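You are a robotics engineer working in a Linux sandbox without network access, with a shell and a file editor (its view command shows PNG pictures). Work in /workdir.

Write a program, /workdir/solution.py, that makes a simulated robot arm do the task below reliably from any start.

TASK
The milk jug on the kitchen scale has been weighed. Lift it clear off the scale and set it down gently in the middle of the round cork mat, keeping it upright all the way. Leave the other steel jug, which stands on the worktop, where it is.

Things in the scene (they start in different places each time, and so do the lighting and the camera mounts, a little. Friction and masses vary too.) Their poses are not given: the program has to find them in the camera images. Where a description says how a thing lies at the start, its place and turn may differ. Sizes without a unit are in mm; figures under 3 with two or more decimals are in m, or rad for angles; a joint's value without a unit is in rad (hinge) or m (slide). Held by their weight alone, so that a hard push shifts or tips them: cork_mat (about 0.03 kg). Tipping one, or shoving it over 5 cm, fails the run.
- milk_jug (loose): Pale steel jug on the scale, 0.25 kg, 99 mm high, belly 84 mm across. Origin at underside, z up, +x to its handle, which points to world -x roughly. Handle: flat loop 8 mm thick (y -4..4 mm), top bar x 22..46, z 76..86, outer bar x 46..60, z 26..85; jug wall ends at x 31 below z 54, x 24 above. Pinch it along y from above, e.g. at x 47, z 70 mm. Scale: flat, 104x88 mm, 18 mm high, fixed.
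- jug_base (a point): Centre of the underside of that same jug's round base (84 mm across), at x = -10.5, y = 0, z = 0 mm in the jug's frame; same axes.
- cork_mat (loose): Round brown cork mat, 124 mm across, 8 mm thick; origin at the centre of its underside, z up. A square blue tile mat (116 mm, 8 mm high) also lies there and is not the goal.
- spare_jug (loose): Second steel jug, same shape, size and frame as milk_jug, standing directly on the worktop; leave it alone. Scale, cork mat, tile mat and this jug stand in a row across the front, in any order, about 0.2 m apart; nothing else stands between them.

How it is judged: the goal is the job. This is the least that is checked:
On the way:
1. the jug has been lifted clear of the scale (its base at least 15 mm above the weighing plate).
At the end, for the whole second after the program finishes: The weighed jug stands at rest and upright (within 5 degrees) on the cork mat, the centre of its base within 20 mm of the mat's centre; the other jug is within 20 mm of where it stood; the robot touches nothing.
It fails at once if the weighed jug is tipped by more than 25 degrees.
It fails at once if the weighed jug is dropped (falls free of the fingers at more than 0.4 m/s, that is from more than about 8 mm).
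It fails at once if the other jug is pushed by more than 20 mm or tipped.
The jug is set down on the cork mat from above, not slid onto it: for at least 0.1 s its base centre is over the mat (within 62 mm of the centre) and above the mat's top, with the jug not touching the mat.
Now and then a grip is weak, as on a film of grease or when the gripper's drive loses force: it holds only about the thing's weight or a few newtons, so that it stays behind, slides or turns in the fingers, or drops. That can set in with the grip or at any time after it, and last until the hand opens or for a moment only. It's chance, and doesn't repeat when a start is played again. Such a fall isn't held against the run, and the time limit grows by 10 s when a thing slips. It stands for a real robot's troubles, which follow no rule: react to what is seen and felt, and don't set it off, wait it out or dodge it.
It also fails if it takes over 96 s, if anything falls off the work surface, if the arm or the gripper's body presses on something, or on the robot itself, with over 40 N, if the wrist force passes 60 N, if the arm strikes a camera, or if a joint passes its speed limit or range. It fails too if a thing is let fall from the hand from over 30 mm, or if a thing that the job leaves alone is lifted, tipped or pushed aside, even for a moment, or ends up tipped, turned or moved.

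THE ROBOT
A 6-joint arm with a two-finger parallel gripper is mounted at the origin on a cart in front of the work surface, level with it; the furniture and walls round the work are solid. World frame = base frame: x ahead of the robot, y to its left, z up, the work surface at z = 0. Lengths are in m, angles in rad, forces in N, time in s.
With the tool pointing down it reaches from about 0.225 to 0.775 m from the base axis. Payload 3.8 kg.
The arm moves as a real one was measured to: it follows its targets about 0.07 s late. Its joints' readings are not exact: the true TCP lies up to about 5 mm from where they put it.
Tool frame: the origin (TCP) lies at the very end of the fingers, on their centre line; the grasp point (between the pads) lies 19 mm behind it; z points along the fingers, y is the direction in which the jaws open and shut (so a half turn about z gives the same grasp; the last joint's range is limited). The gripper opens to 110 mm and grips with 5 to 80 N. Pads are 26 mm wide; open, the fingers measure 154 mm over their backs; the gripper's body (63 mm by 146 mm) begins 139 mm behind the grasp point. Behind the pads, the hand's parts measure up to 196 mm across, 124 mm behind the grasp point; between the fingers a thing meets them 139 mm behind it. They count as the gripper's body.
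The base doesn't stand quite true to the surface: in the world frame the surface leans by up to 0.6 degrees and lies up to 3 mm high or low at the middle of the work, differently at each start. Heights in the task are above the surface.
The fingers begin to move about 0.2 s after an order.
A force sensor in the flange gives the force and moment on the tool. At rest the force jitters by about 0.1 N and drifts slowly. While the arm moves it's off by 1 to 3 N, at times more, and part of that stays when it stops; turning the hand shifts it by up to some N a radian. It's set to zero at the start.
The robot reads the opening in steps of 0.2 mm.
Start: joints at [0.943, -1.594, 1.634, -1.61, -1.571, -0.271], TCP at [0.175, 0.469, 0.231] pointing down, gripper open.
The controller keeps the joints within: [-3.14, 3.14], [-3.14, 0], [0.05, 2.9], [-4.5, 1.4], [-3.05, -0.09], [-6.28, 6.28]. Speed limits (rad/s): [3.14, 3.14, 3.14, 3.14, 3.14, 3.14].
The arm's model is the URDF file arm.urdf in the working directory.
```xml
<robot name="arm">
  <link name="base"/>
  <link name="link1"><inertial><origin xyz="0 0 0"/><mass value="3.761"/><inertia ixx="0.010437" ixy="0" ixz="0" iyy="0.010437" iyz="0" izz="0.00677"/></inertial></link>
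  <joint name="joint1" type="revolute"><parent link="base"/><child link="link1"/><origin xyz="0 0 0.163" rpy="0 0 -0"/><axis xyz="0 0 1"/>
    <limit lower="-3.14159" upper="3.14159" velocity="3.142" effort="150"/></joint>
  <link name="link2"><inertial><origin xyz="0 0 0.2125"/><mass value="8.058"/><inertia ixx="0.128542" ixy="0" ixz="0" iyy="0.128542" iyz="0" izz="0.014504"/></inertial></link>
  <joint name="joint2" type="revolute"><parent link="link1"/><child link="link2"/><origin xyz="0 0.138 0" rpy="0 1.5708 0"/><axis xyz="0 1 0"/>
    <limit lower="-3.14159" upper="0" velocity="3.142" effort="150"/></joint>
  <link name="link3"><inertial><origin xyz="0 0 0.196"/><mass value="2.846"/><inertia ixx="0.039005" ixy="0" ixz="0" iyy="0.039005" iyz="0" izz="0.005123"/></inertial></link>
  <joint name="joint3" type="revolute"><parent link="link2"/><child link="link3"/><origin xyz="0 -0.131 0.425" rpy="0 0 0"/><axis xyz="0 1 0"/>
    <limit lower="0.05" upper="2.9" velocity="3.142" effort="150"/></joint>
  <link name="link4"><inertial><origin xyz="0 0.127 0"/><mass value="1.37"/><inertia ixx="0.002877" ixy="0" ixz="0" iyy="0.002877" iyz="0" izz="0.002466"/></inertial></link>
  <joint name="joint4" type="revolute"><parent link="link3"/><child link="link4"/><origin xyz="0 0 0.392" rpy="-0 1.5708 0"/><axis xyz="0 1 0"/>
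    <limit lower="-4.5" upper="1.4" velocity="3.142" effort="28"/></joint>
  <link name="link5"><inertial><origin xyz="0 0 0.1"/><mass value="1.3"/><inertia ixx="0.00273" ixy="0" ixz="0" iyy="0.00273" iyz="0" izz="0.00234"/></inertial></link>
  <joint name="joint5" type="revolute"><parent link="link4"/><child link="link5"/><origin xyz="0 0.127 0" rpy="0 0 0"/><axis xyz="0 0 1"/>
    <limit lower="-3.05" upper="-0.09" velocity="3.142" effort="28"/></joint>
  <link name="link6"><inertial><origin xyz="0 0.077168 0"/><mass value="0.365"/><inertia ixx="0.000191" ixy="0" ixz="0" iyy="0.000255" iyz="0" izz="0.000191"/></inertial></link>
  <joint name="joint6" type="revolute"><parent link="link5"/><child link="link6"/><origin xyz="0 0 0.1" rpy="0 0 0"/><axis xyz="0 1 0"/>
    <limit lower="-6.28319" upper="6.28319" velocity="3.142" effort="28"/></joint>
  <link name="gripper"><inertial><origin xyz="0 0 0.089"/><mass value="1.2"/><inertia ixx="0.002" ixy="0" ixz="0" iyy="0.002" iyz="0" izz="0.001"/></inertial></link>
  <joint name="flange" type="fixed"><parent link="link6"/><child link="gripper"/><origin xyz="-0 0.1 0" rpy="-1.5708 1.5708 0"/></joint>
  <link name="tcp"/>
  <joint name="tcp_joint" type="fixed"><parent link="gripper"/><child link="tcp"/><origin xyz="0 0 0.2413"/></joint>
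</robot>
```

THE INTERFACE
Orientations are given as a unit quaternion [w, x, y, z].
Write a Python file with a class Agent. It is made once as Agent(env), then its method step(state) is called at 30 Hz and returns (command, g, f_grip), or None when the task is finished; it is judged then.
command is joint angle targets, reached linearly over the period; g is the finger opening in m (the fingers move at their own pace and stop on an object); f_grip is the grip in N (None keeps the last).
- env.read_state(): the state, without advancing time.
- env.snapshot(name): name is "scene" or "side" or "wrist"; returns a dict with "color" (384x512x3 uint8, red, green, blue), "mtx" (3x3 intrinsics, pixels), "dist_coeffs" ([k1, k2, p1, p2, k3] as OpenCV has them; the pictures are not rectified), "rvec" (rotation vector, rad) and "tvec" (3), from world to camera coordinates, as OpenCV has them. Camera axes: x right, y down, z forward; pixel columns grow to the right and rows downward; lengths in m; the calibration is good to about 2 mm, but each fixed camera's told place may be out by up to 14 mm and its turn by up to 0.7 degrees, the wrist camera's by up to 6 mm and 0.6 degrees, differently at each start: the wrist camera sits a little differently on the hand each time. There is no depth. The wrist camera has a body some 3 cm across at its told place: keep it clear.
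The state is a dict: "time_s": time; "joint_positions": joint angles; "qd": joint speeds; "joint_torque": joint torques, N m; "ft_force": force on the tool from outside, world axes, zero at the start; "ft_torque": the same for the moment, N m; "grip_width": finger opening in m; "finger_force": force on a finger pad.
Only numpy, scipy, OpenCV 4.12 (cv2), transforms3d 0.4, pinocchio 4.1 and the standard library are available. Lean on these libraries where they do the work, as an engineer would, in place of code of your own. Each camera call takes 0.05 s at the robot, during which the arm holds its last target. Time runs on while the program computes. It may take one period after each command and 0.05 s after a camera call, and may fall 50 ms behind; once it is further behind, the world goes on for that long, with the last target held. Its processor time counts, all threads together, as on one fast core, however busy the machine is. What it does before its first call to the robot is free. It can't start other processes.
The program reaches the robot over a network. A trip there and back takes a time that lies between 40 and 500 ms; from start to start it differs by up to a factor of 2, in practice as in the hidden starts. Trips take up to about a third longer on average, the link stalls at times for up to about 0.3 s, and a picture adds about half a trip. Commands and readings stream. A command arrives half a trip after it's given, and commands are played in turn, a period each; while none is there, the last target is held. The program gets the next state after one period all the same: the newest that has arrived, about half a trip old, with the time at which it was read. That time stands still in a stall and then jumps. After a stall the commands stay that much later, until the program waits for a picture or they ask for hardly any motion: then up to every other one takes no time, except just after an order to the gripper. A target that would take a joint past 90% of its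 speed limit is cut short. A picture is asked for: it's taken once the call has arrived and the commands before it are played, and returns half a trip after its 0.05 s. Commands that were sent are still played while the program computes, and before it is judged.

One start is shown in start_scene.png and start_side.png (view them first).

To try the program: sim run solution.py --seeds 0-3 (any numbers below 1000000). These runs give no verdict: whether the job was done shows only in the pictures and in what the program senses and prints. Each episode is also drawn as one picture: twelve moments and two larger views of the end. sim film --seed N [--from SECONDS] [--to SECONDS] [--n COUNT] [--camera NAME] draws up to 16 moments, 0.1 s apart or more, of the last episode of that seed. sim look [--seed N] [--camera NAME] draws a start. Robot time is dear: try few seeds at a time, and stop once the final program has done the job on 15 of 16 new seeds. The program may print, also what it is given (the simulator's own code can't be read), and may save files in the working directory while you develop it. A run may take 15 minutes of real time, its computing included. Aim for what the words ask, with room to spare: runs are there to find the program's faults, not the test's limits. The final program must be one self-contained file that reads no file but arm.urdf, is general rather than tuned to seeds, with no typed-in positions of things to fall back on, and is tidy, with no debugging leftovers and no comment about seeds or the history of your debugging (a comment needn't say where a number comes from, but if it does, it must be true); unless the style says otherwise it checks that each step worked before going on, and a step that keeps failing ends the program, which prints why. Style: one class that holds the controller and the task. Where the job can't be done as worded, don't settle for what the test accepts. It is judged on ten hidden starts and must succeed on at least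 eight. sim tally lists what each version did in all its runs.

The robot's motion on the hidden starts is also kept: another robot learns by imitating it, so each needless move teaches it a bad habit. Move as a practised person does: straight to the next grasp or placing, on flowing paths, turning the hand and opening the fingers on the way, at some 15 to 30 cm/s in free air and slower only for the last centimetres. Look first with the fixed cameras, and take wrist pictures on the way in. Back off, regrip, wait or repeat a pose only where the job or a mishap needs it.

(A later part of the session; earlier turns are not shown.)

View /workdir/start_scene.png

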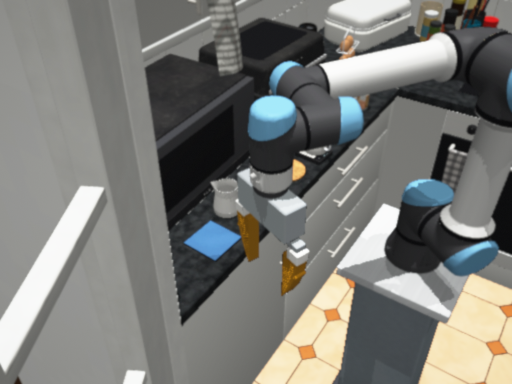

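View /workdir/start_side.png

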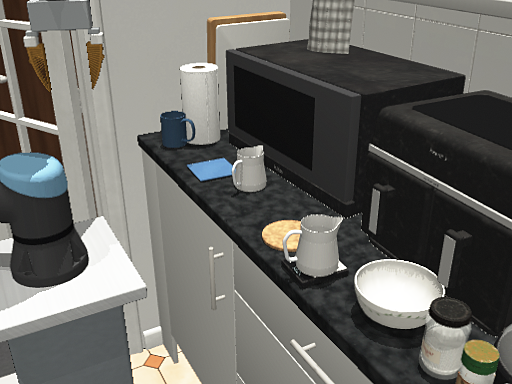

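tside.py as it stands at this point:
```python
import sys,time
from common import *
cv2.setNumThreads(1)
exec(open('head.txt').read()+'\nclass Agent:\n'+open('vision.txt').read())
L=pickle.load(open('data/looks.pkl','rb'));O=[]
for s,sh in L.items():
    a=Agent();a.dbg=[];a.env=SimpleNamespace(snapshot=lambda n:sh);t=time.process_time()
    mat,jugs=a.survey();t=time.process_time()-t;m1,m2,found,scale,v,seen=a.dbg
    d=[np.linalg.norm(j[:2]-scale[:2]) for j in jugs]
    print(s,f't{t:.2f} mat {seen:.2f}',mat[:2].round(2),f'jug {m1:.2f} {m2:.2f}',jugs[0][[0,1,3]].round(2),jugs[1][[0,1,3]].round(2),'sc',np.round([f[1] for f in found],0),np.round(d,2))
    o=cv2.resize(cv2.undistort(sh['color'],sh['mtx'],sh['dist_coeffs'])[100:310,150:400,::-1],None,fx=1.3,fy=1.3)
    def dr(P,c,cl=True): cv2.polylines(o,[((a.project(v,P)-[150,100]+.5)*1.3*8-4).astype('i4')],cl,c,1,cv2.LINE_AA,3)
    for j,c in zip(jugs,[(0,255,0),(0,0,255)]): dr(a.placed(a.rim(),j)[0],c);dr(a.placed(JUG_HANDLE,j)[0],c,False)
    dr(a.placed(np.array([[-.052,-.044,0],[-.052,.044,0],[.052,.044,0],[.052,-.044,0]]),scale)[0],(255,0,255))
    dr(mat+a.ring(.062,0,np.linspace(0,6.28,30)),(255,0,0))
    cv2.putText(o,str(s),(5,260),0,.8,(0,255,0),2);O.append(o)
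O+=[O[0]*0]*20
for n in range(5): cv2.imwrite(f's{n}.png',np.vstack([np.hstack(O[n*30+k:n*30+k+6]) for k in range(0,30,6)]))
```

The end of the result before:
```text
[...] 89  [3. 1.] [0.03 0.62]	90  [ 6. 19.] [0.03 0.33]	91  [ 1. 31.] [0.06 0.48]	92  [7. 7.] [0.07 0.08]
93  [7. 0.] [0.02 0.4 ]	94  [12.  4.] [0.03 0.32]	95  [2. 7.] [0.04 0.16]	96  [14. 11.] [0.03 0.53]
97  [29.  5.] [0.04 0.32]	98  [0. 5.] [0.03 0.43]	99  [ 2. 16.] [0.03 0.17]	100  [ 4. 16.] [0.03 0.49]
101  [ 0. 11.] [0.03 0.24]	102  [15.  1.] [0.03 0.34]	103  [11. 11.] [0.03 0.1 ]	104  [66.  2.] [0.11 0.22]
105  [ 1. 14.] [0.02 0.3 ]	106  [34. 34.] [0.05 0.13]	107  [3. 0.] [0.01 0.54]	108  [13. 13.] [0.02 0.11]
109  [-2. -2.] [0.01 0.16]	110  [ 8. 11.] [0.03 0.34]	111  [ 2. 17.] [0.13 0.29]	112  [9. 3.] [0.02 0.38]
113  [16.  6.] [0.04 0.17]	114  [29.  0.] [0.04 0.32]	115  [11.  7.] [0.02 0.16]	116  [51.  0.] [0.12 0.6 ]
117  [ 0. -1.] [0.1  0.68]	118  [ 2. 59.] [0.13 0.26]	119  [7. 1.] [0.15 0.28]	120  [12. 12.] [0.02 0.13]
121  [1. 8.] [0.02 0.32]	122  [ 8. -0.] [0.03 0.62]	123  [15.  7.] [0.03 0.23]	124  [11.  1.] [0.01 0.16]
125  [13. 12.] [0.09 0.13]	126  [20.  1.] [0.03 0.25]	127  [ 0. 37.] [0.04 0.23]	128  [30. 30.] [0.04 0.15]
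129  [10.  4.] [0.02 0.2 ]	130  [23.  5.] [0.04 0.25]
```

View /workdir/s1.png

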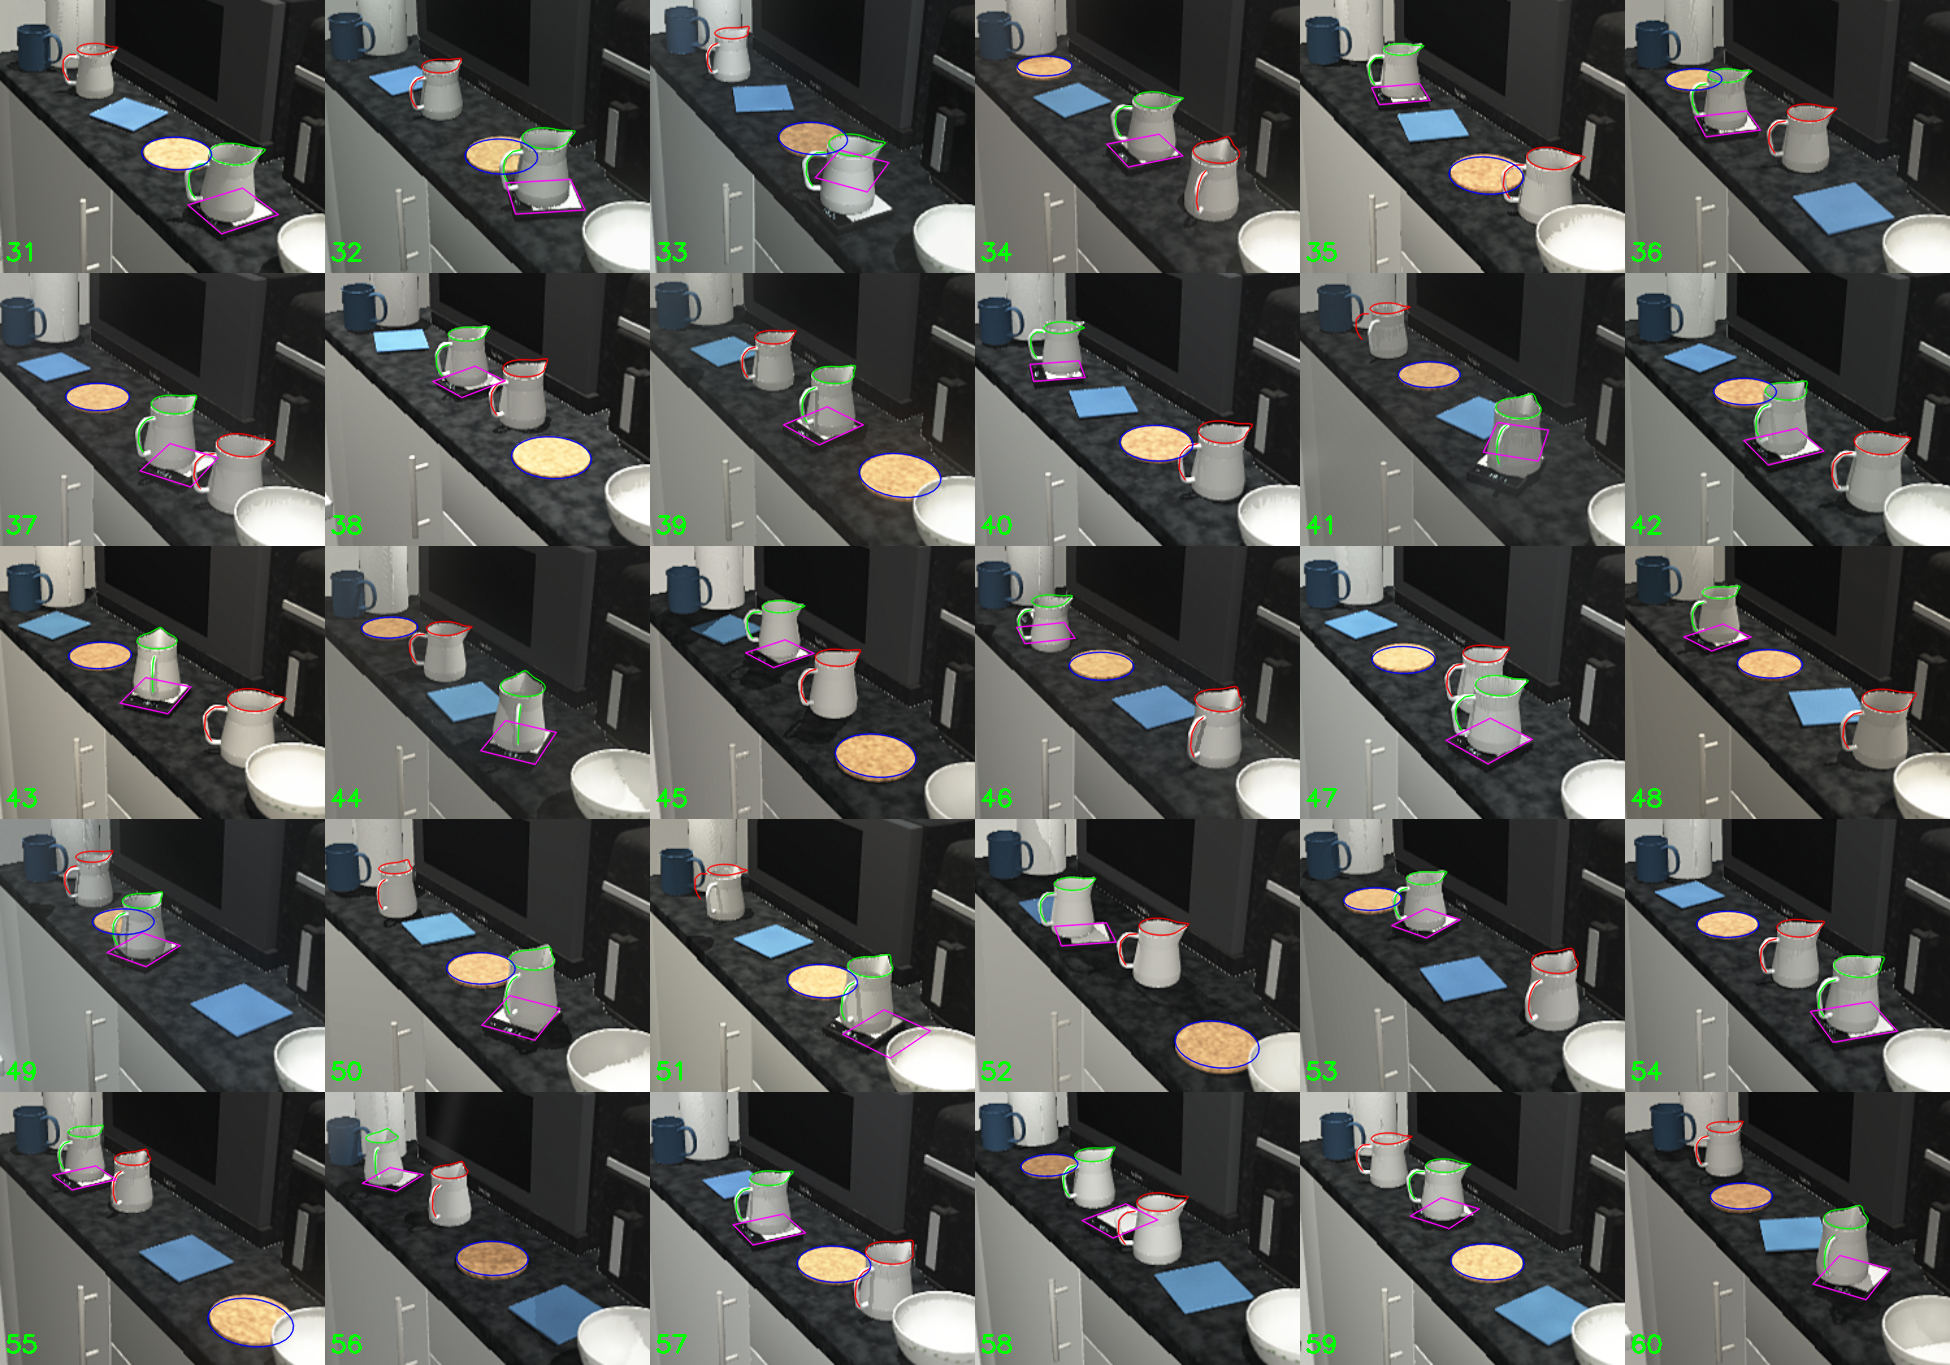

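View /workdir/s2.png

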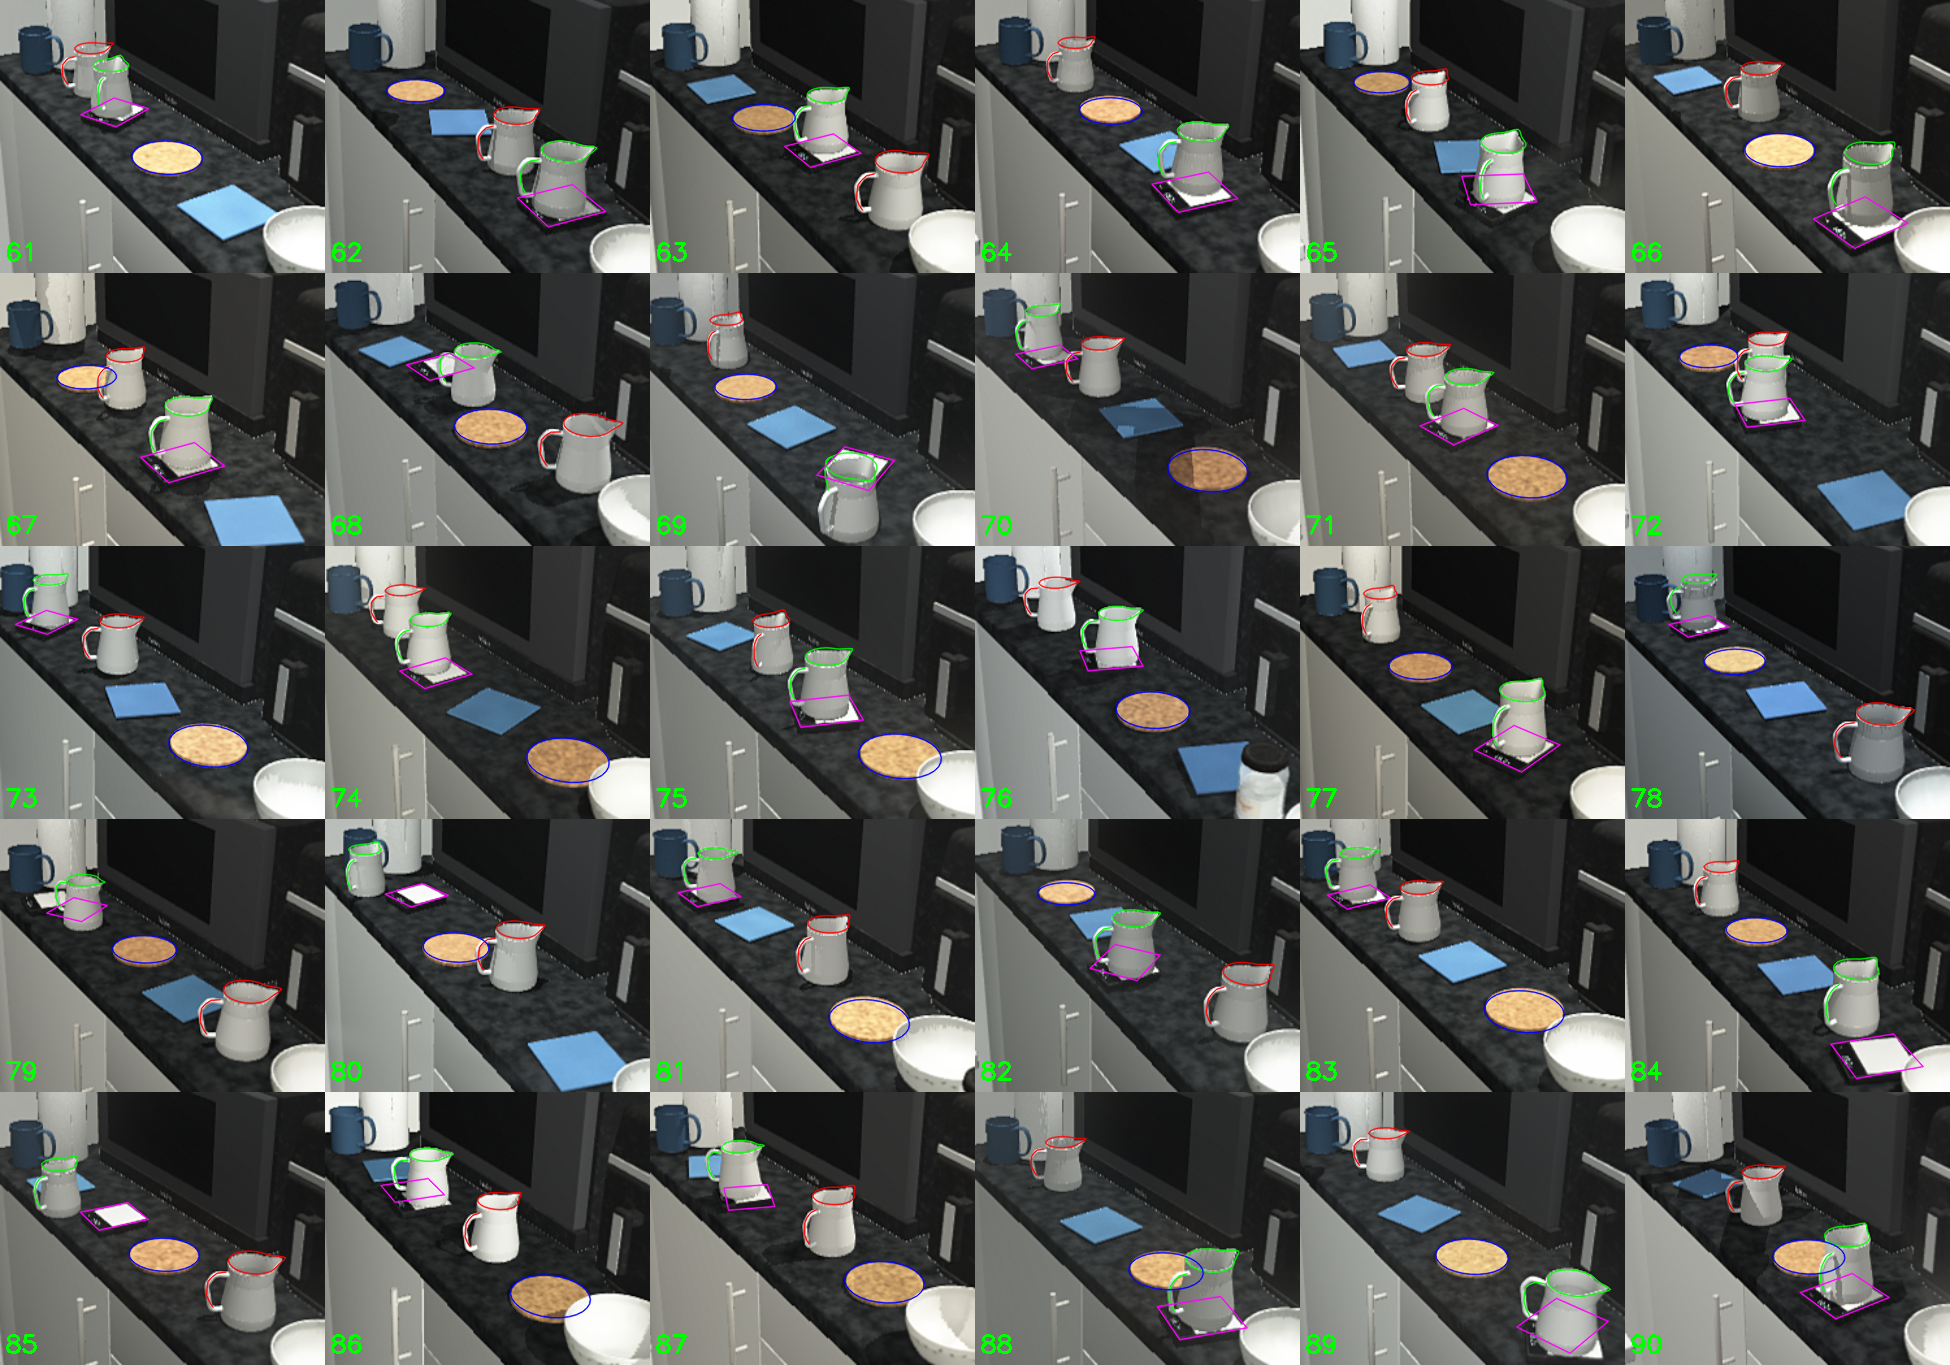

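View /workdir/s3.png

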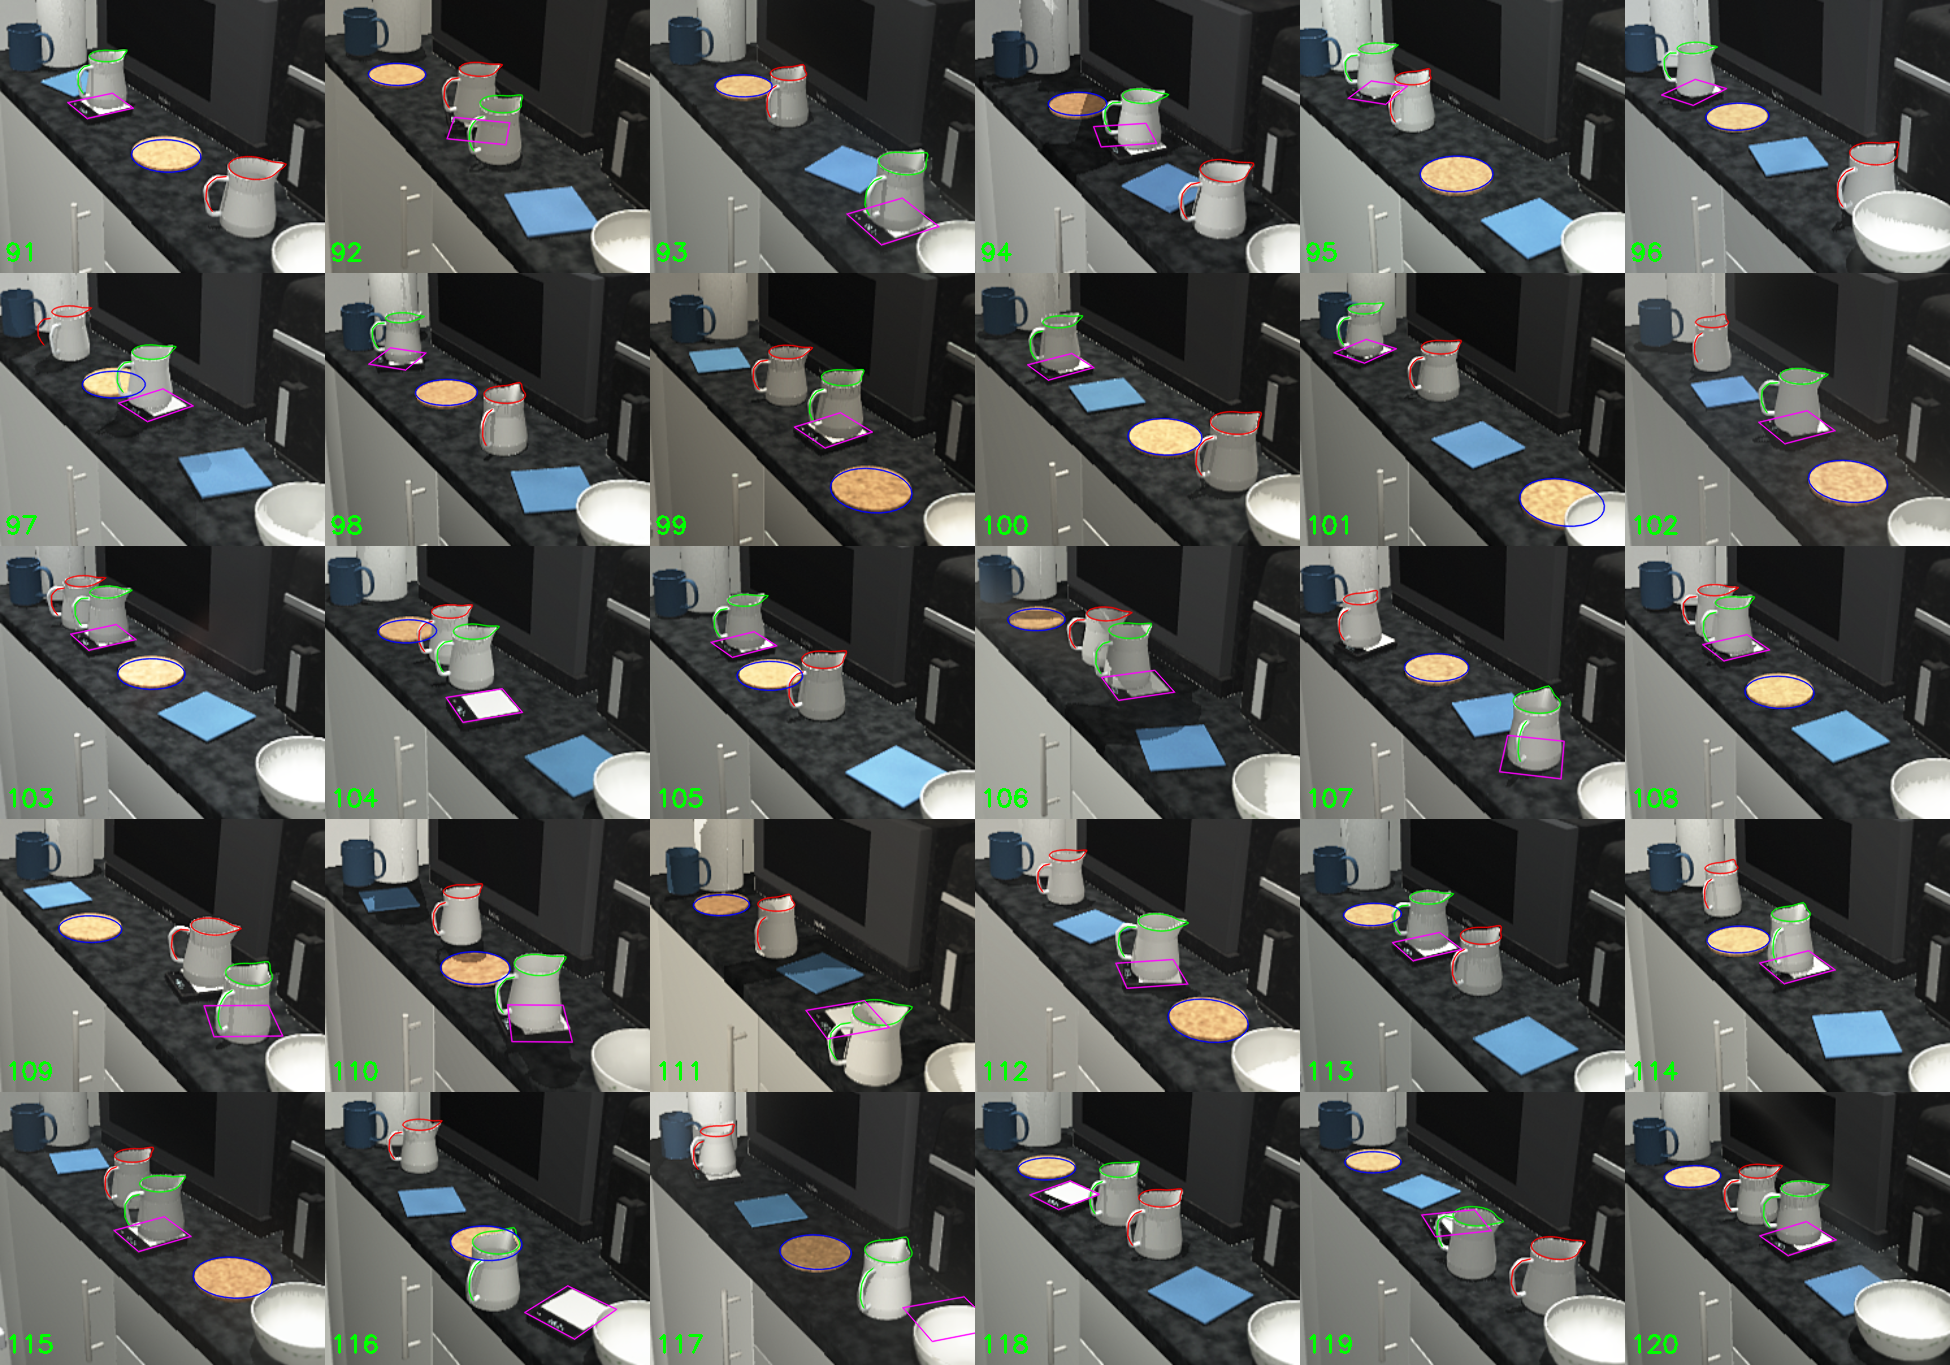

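```bash
cd /workdir; python - <<'E'
s=open('vision.txt').read()
a=s.index('        self.hide_crockery(view, min(')
s=s[:a]+'''        self.hide_crockery(view, min(jugs, key=lambda jug: np.linalg.norm(jug[:3] - view.eye)))
        blue = view.clear * np.clip(-view.warmth / 0.1 - 1, -1, 1)
        spots = self.grid(np.arange(*SEARCH_X, 0.01), np.arange(*SEARCH_Y, 0.01), [MAT_HEIGHT], [0.0])
        patch = self.grid(*[np.linspace(-0.05, 0.05, 7)] * 2, [0.0])
        tile = spots[np.argmax(self.sample(view, blue, self.placed(patch, spots)).sum(axis=1))]

        def evidence(milk, spare):
            """How well a scale at this jug fits the picture and completes an evenly spaced row."""
            def irregularity(scales):
                row = np.stack(np.broadcast_arrays(mat[:2], tile[:2], spare[:2], scales[:, :2]), axis=1)
                row = np.sort(row, axis=1) - np.outer(np.arange(4), [0, ROW_PITCH])
                return np.sum(row.var(axis=1), axis=1) / 0.015 ** 2

            return self.find_scale(view, milk, irregularity)

        found = [evidence(*jugs), evidence(*jugs[::-1])]
        lead = found[0][1] - found[1][1]
        self.dbg += [found, max(found,key=lambda f:f[1])[0], view, seen]
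        return mat, jugs if lead > 0 else jugs[::-1]
'''
s=s.replace('def find_scale(self, view, xs, ys):','def find_scale(self, view, jug, penalty=lambda poses: 0.0):')
s=s.replace('''poses = self.grid(xs, ys, [SCALE_HEIGHT], self.span(0.0, 0.6, 0.3))
        return self.polish(score, poses[np.argmax(score(poses))], [0.005, 0.005, 0, 0.15])''','''poses = self.grid(self.span(jug[0], BESIDE, 0.008), self.span(jug[1], BESIDE, 0.008),
                          [SCALE_HEIGHT], self.span(0.0, 0.75, 0.25))
        poses = poses[(np.linalg.norm(poses[:, :2] - jug[:2], axis=1) < BESIDE)
                      & (np.abs(poses[:, 0] - np.mean(SEARCH_X)) < 0.07) & (np.abs(poses[:, 1]) < SEARCH_Y[1] - 0.05)]
        return self.polish(score, poses[np.argmax(score(poses))], [0.004, 0.004, 0, 0.1])''')
s=s.replace("- 2 * self.sample(view, stray, self.placed(border, poses)).sum(axis=1))","- self.sample(view, stray, self.placed(border, poses)).sum(axis=1) - penalty(poses))")
open('vision.txt','w').write(s)
open('head.txt','a').write('ROW_PITCH = 0.2\nBESIDE = 0.15  # the farthest the weighed jug may stand from the middle of the scale\n')
E
OMP_NUM_THREADS=1 python tside.py > side.log; head -1 side.log; sed -E 's/t0.*sc//' side.log | paste - - - -
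cat > pick.py <<'E'
import cv2,numpy as np,re
S=[cv2.imread(f's{n}.png') for n in range(5)];R=[]
for l in open('side.log'):
    a,b=map(float,re.search(r'sc \[([^]]*)\]',l).group(1).split());R.append((abs(a-b),int(l.split()[0])))
R.sort();O=[]
for m,s in R[:30]:
    n,k=divmod(s-1,30);o=S[n][k//6*273:k//6*273+273,k%6*325:k%6*325+325].copy();cv2.putText(o,str(m),(230,30),0,.8,(0,255,255),2);O.append(o)
cv2.imwrite('m1.png',np.vstack([np.hstack(O[k:k+6]) for k in range(0,30,6)]))
E
python pick.py
```

View /workdir/m1.png

```text
1 t0.36 mat 0.74 [ 0.52 -0.23] jug 0.52 0.23 [0.49 0.15 0.25] [ 0.51  0.29 -0.1 ] sc [ 4. -1.] [0.03 0.16]
1  [ 4. -1.] [0.03 0.16]	2  [-4. 61.] [0.12 0.24]	3  [ 7. -1.] [0.03 0.15]	4  [-1.  7.] [0.04 0.18]
5  [-4. 13.] [0.04 0.51]	6  [ 3. -4.] [0.02 0.37]	7  [ 1. -2.] [0.02 0.5 ]	8  [10. -1.] [0.02 0.34]
9  [ 1. 12.] [0.02 0.37]	10  [15. -4.] [0.04 0.43]	11  [-0. -6.] [0.09 0.64]	12  [-2.  5.] [0.02 0.19]
13  [5. 0.] [0.02 0.15]	14  [ 60. -10.] [0.12 0.34]	15  [ 8. -2.] [0.02 0.38]	16  [ 9. -4.] [0.01 0.13]
17  [ 1. 12.] [0.03 0.44]	18  [-7.  8.] [0.1  0.29]	19  [-8.  2.] [0.12 0.24]	20  [-8. 13.] [0.13 0.27]
21  [-3.  9.] [0.02 0.31]	22  [10. -4.] [0.02 0.42]	23  [-7. 20.] [0.04 0.17]	24  [ 2. 19.] [0.05 0.53]
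25  [1. 8.] [0.02 0.12]	26  [2. 3.] [0.12 0.64]	27  [-2. 12.] [0.02 0.14]	28  [ 6. -1.] [0.02 0.51]
29  [14. -3.] [0.04 0.53]	30  [10.  1.] [0.08 0.61]	31  [13. -1.] [0.02 0.53]	32  [19. -4.] [0.03 0.36]
33  [12. -3.] [0.03 0.55]	34  [-2.  6.] [0.03 0.19]	35  [6. 1.] [0.03 0.49]	36  [-1.  9.] [0.03 0.19]
37  [ 8. -3.] [0.04 0.12]	38  [ 3. -4.] [0.01 0.17]	39  [ 8. -1.] [0.02 0.21]	40  [-2.  5.] [0.02 0.51]
41  [-2. -2.] [0.02 0.51]	42  [ 3. 21.] [0.03 0.19]	43  [18.  1.] [0.03 0.22]	44  [-1. -4.] [0.02 0.28]
45  [ 2. 14.] [0.03 0.23]	46  [-8.  2.] [0.1  0.58]	47  [-4.  8.] [0.02 0.14]	48  [-2.  4.] [0.03 0.49]
49  [ 5. -3.] [0.02 0.28]	50  [8. 2.] [0.04 0.51]	51  [ 9. -3.] [0.04 0.54]	52  [-1. 33.] [0.05 0.2 ]
53  [-1. 12.] [0.02 0.38]	54  [9. 1.] [0.02 0.16]	55  [-2. 16.] [0.05 0.15]	56  [ 3. 24.] [0.03 0.21]
57  [12. -1.] [0.03 0.31]	58  [14. 24.] [0.12 0.12]	59  [11. -1.] [0.03 0.21]	60  [25.  2.] [0.04 0.52]
61  [14.  0.] [0.03 0.14]	62  [12. -4.] [0.02 0.16]	63  [-3. 24.] [0.05 0.22]	64  [16. -5.] [0.04 0.49]
65  [ 4. -5.] [0.02 0.3 ]	66  [23. -2.] [0.05 0.41]	67  [4. 9.] [0.03 0.26]	68  [-2. 22.] [0.14 0.46]
69  [  4. -15.] [0.14 0.52]	70  [-2. -4.] [0.05 0.18]	71  [ 5. -0.] [0.02 0.15]	72  [-4.  6.] [0.02 0.14]
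73  [-0.  8.] [0.03 0.25]	74  [21. -2.] [0.05 0.23]	75  [-1. 19.] [0.03 0.22]	76  [7. 2.] [0.03 0.22]
77  [10. -4.] [0.02 0.52]	78  [-3. 24.] [0.07 0.64]	79  [-4. 26.] [0.14 0.67]	80  [-13.  62.] [0.12 0.39]
81  [-1.  7.] [0.02 0.4 ]	82  [ 6. -3.] [0.02 0.24]	83  [-2.  7.] [0.02 0.21]	84  [47. -1.] [0.1  0.61]
85  [-7. 63.] [0.12 0.4 ]	86  [5. 6.] [0.03 0.27]	87  [ 2. 20.] [0.04 0.26]	88  [ 6. -3.] [0.02 0.57]
89  [ 1. -3.] [0.03 0.62]	90  [-1. 14.] [0.03 0.33]	91  [-5. 26.] [0.06 0.47]	92  [-0.  0.] [0.   0.16]
93  [ 6. -3.] [0.02 0.4 ]	94  [ 5. -1.] [0.03 0.31]	95  [-2.  5.] [0.02 0.18]	96  [9. 7.] [0.02 0.54]
97  [25. -5.] [0.04 0.32]	98  [-1.  5.] [0.02 0.43]	99  [-4. 14.] [0.04 0.17]	100  [2. 7.] [0.02 0.5 ]
101  [-4.  5.] [0.04 0.24]	102  [9. 2.] [0.02 0.34]	103  [-3. -3.] [0.1  0.17]	104  [ 63. -11.] [0.11 0.22]
105  [-4.  7.] [0.02 0.3 ]	106  [13. 28.] [0.05 0.13]	107  [-3.  9.] [0.02 0.51]	108  [1. 1.] [0.02 0.11]
109  [-10.   3.] [0.03 0.14]	110  [3. 2.] [0.09 0.4 ]	111  [-10.   7.] [0.13 0.29]	112  [9. 1.] [0.03 0.39]
113  [10. -3.] [0.04 0.17]	114  [24. -7.] [0.04 0.32]	115  [ 5. -2.] [0.02 0.15]	116  [ 47. -10.] [0.12 0.6 ]
117  [-1. -1.] [0.02 0.59]	118  [-6. 55.] [0.12 0.26]	119  [ 3. -9.] [0.14 0.27]	120  [ 6. -3.] [0.02 0.13]
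121  [-4.  4.] [0.03 0.32]	122  [7. 0.] [0.02 0.6 ]	123  [10.  5.] [0.03 0.23]	124  [ 8. -1.] [0.02 0.17]
125  [5. 4.] [0.09 0.13]	126  [17. -4.] [0.03 0.25]	127  [-0. 35.] [0.04 0.23]	128  [ 7. 24.] [0.04 0.15]
129  [8. 3.] [0.02 0.21]	130  [21. -5.] [0.04 0.25]
```

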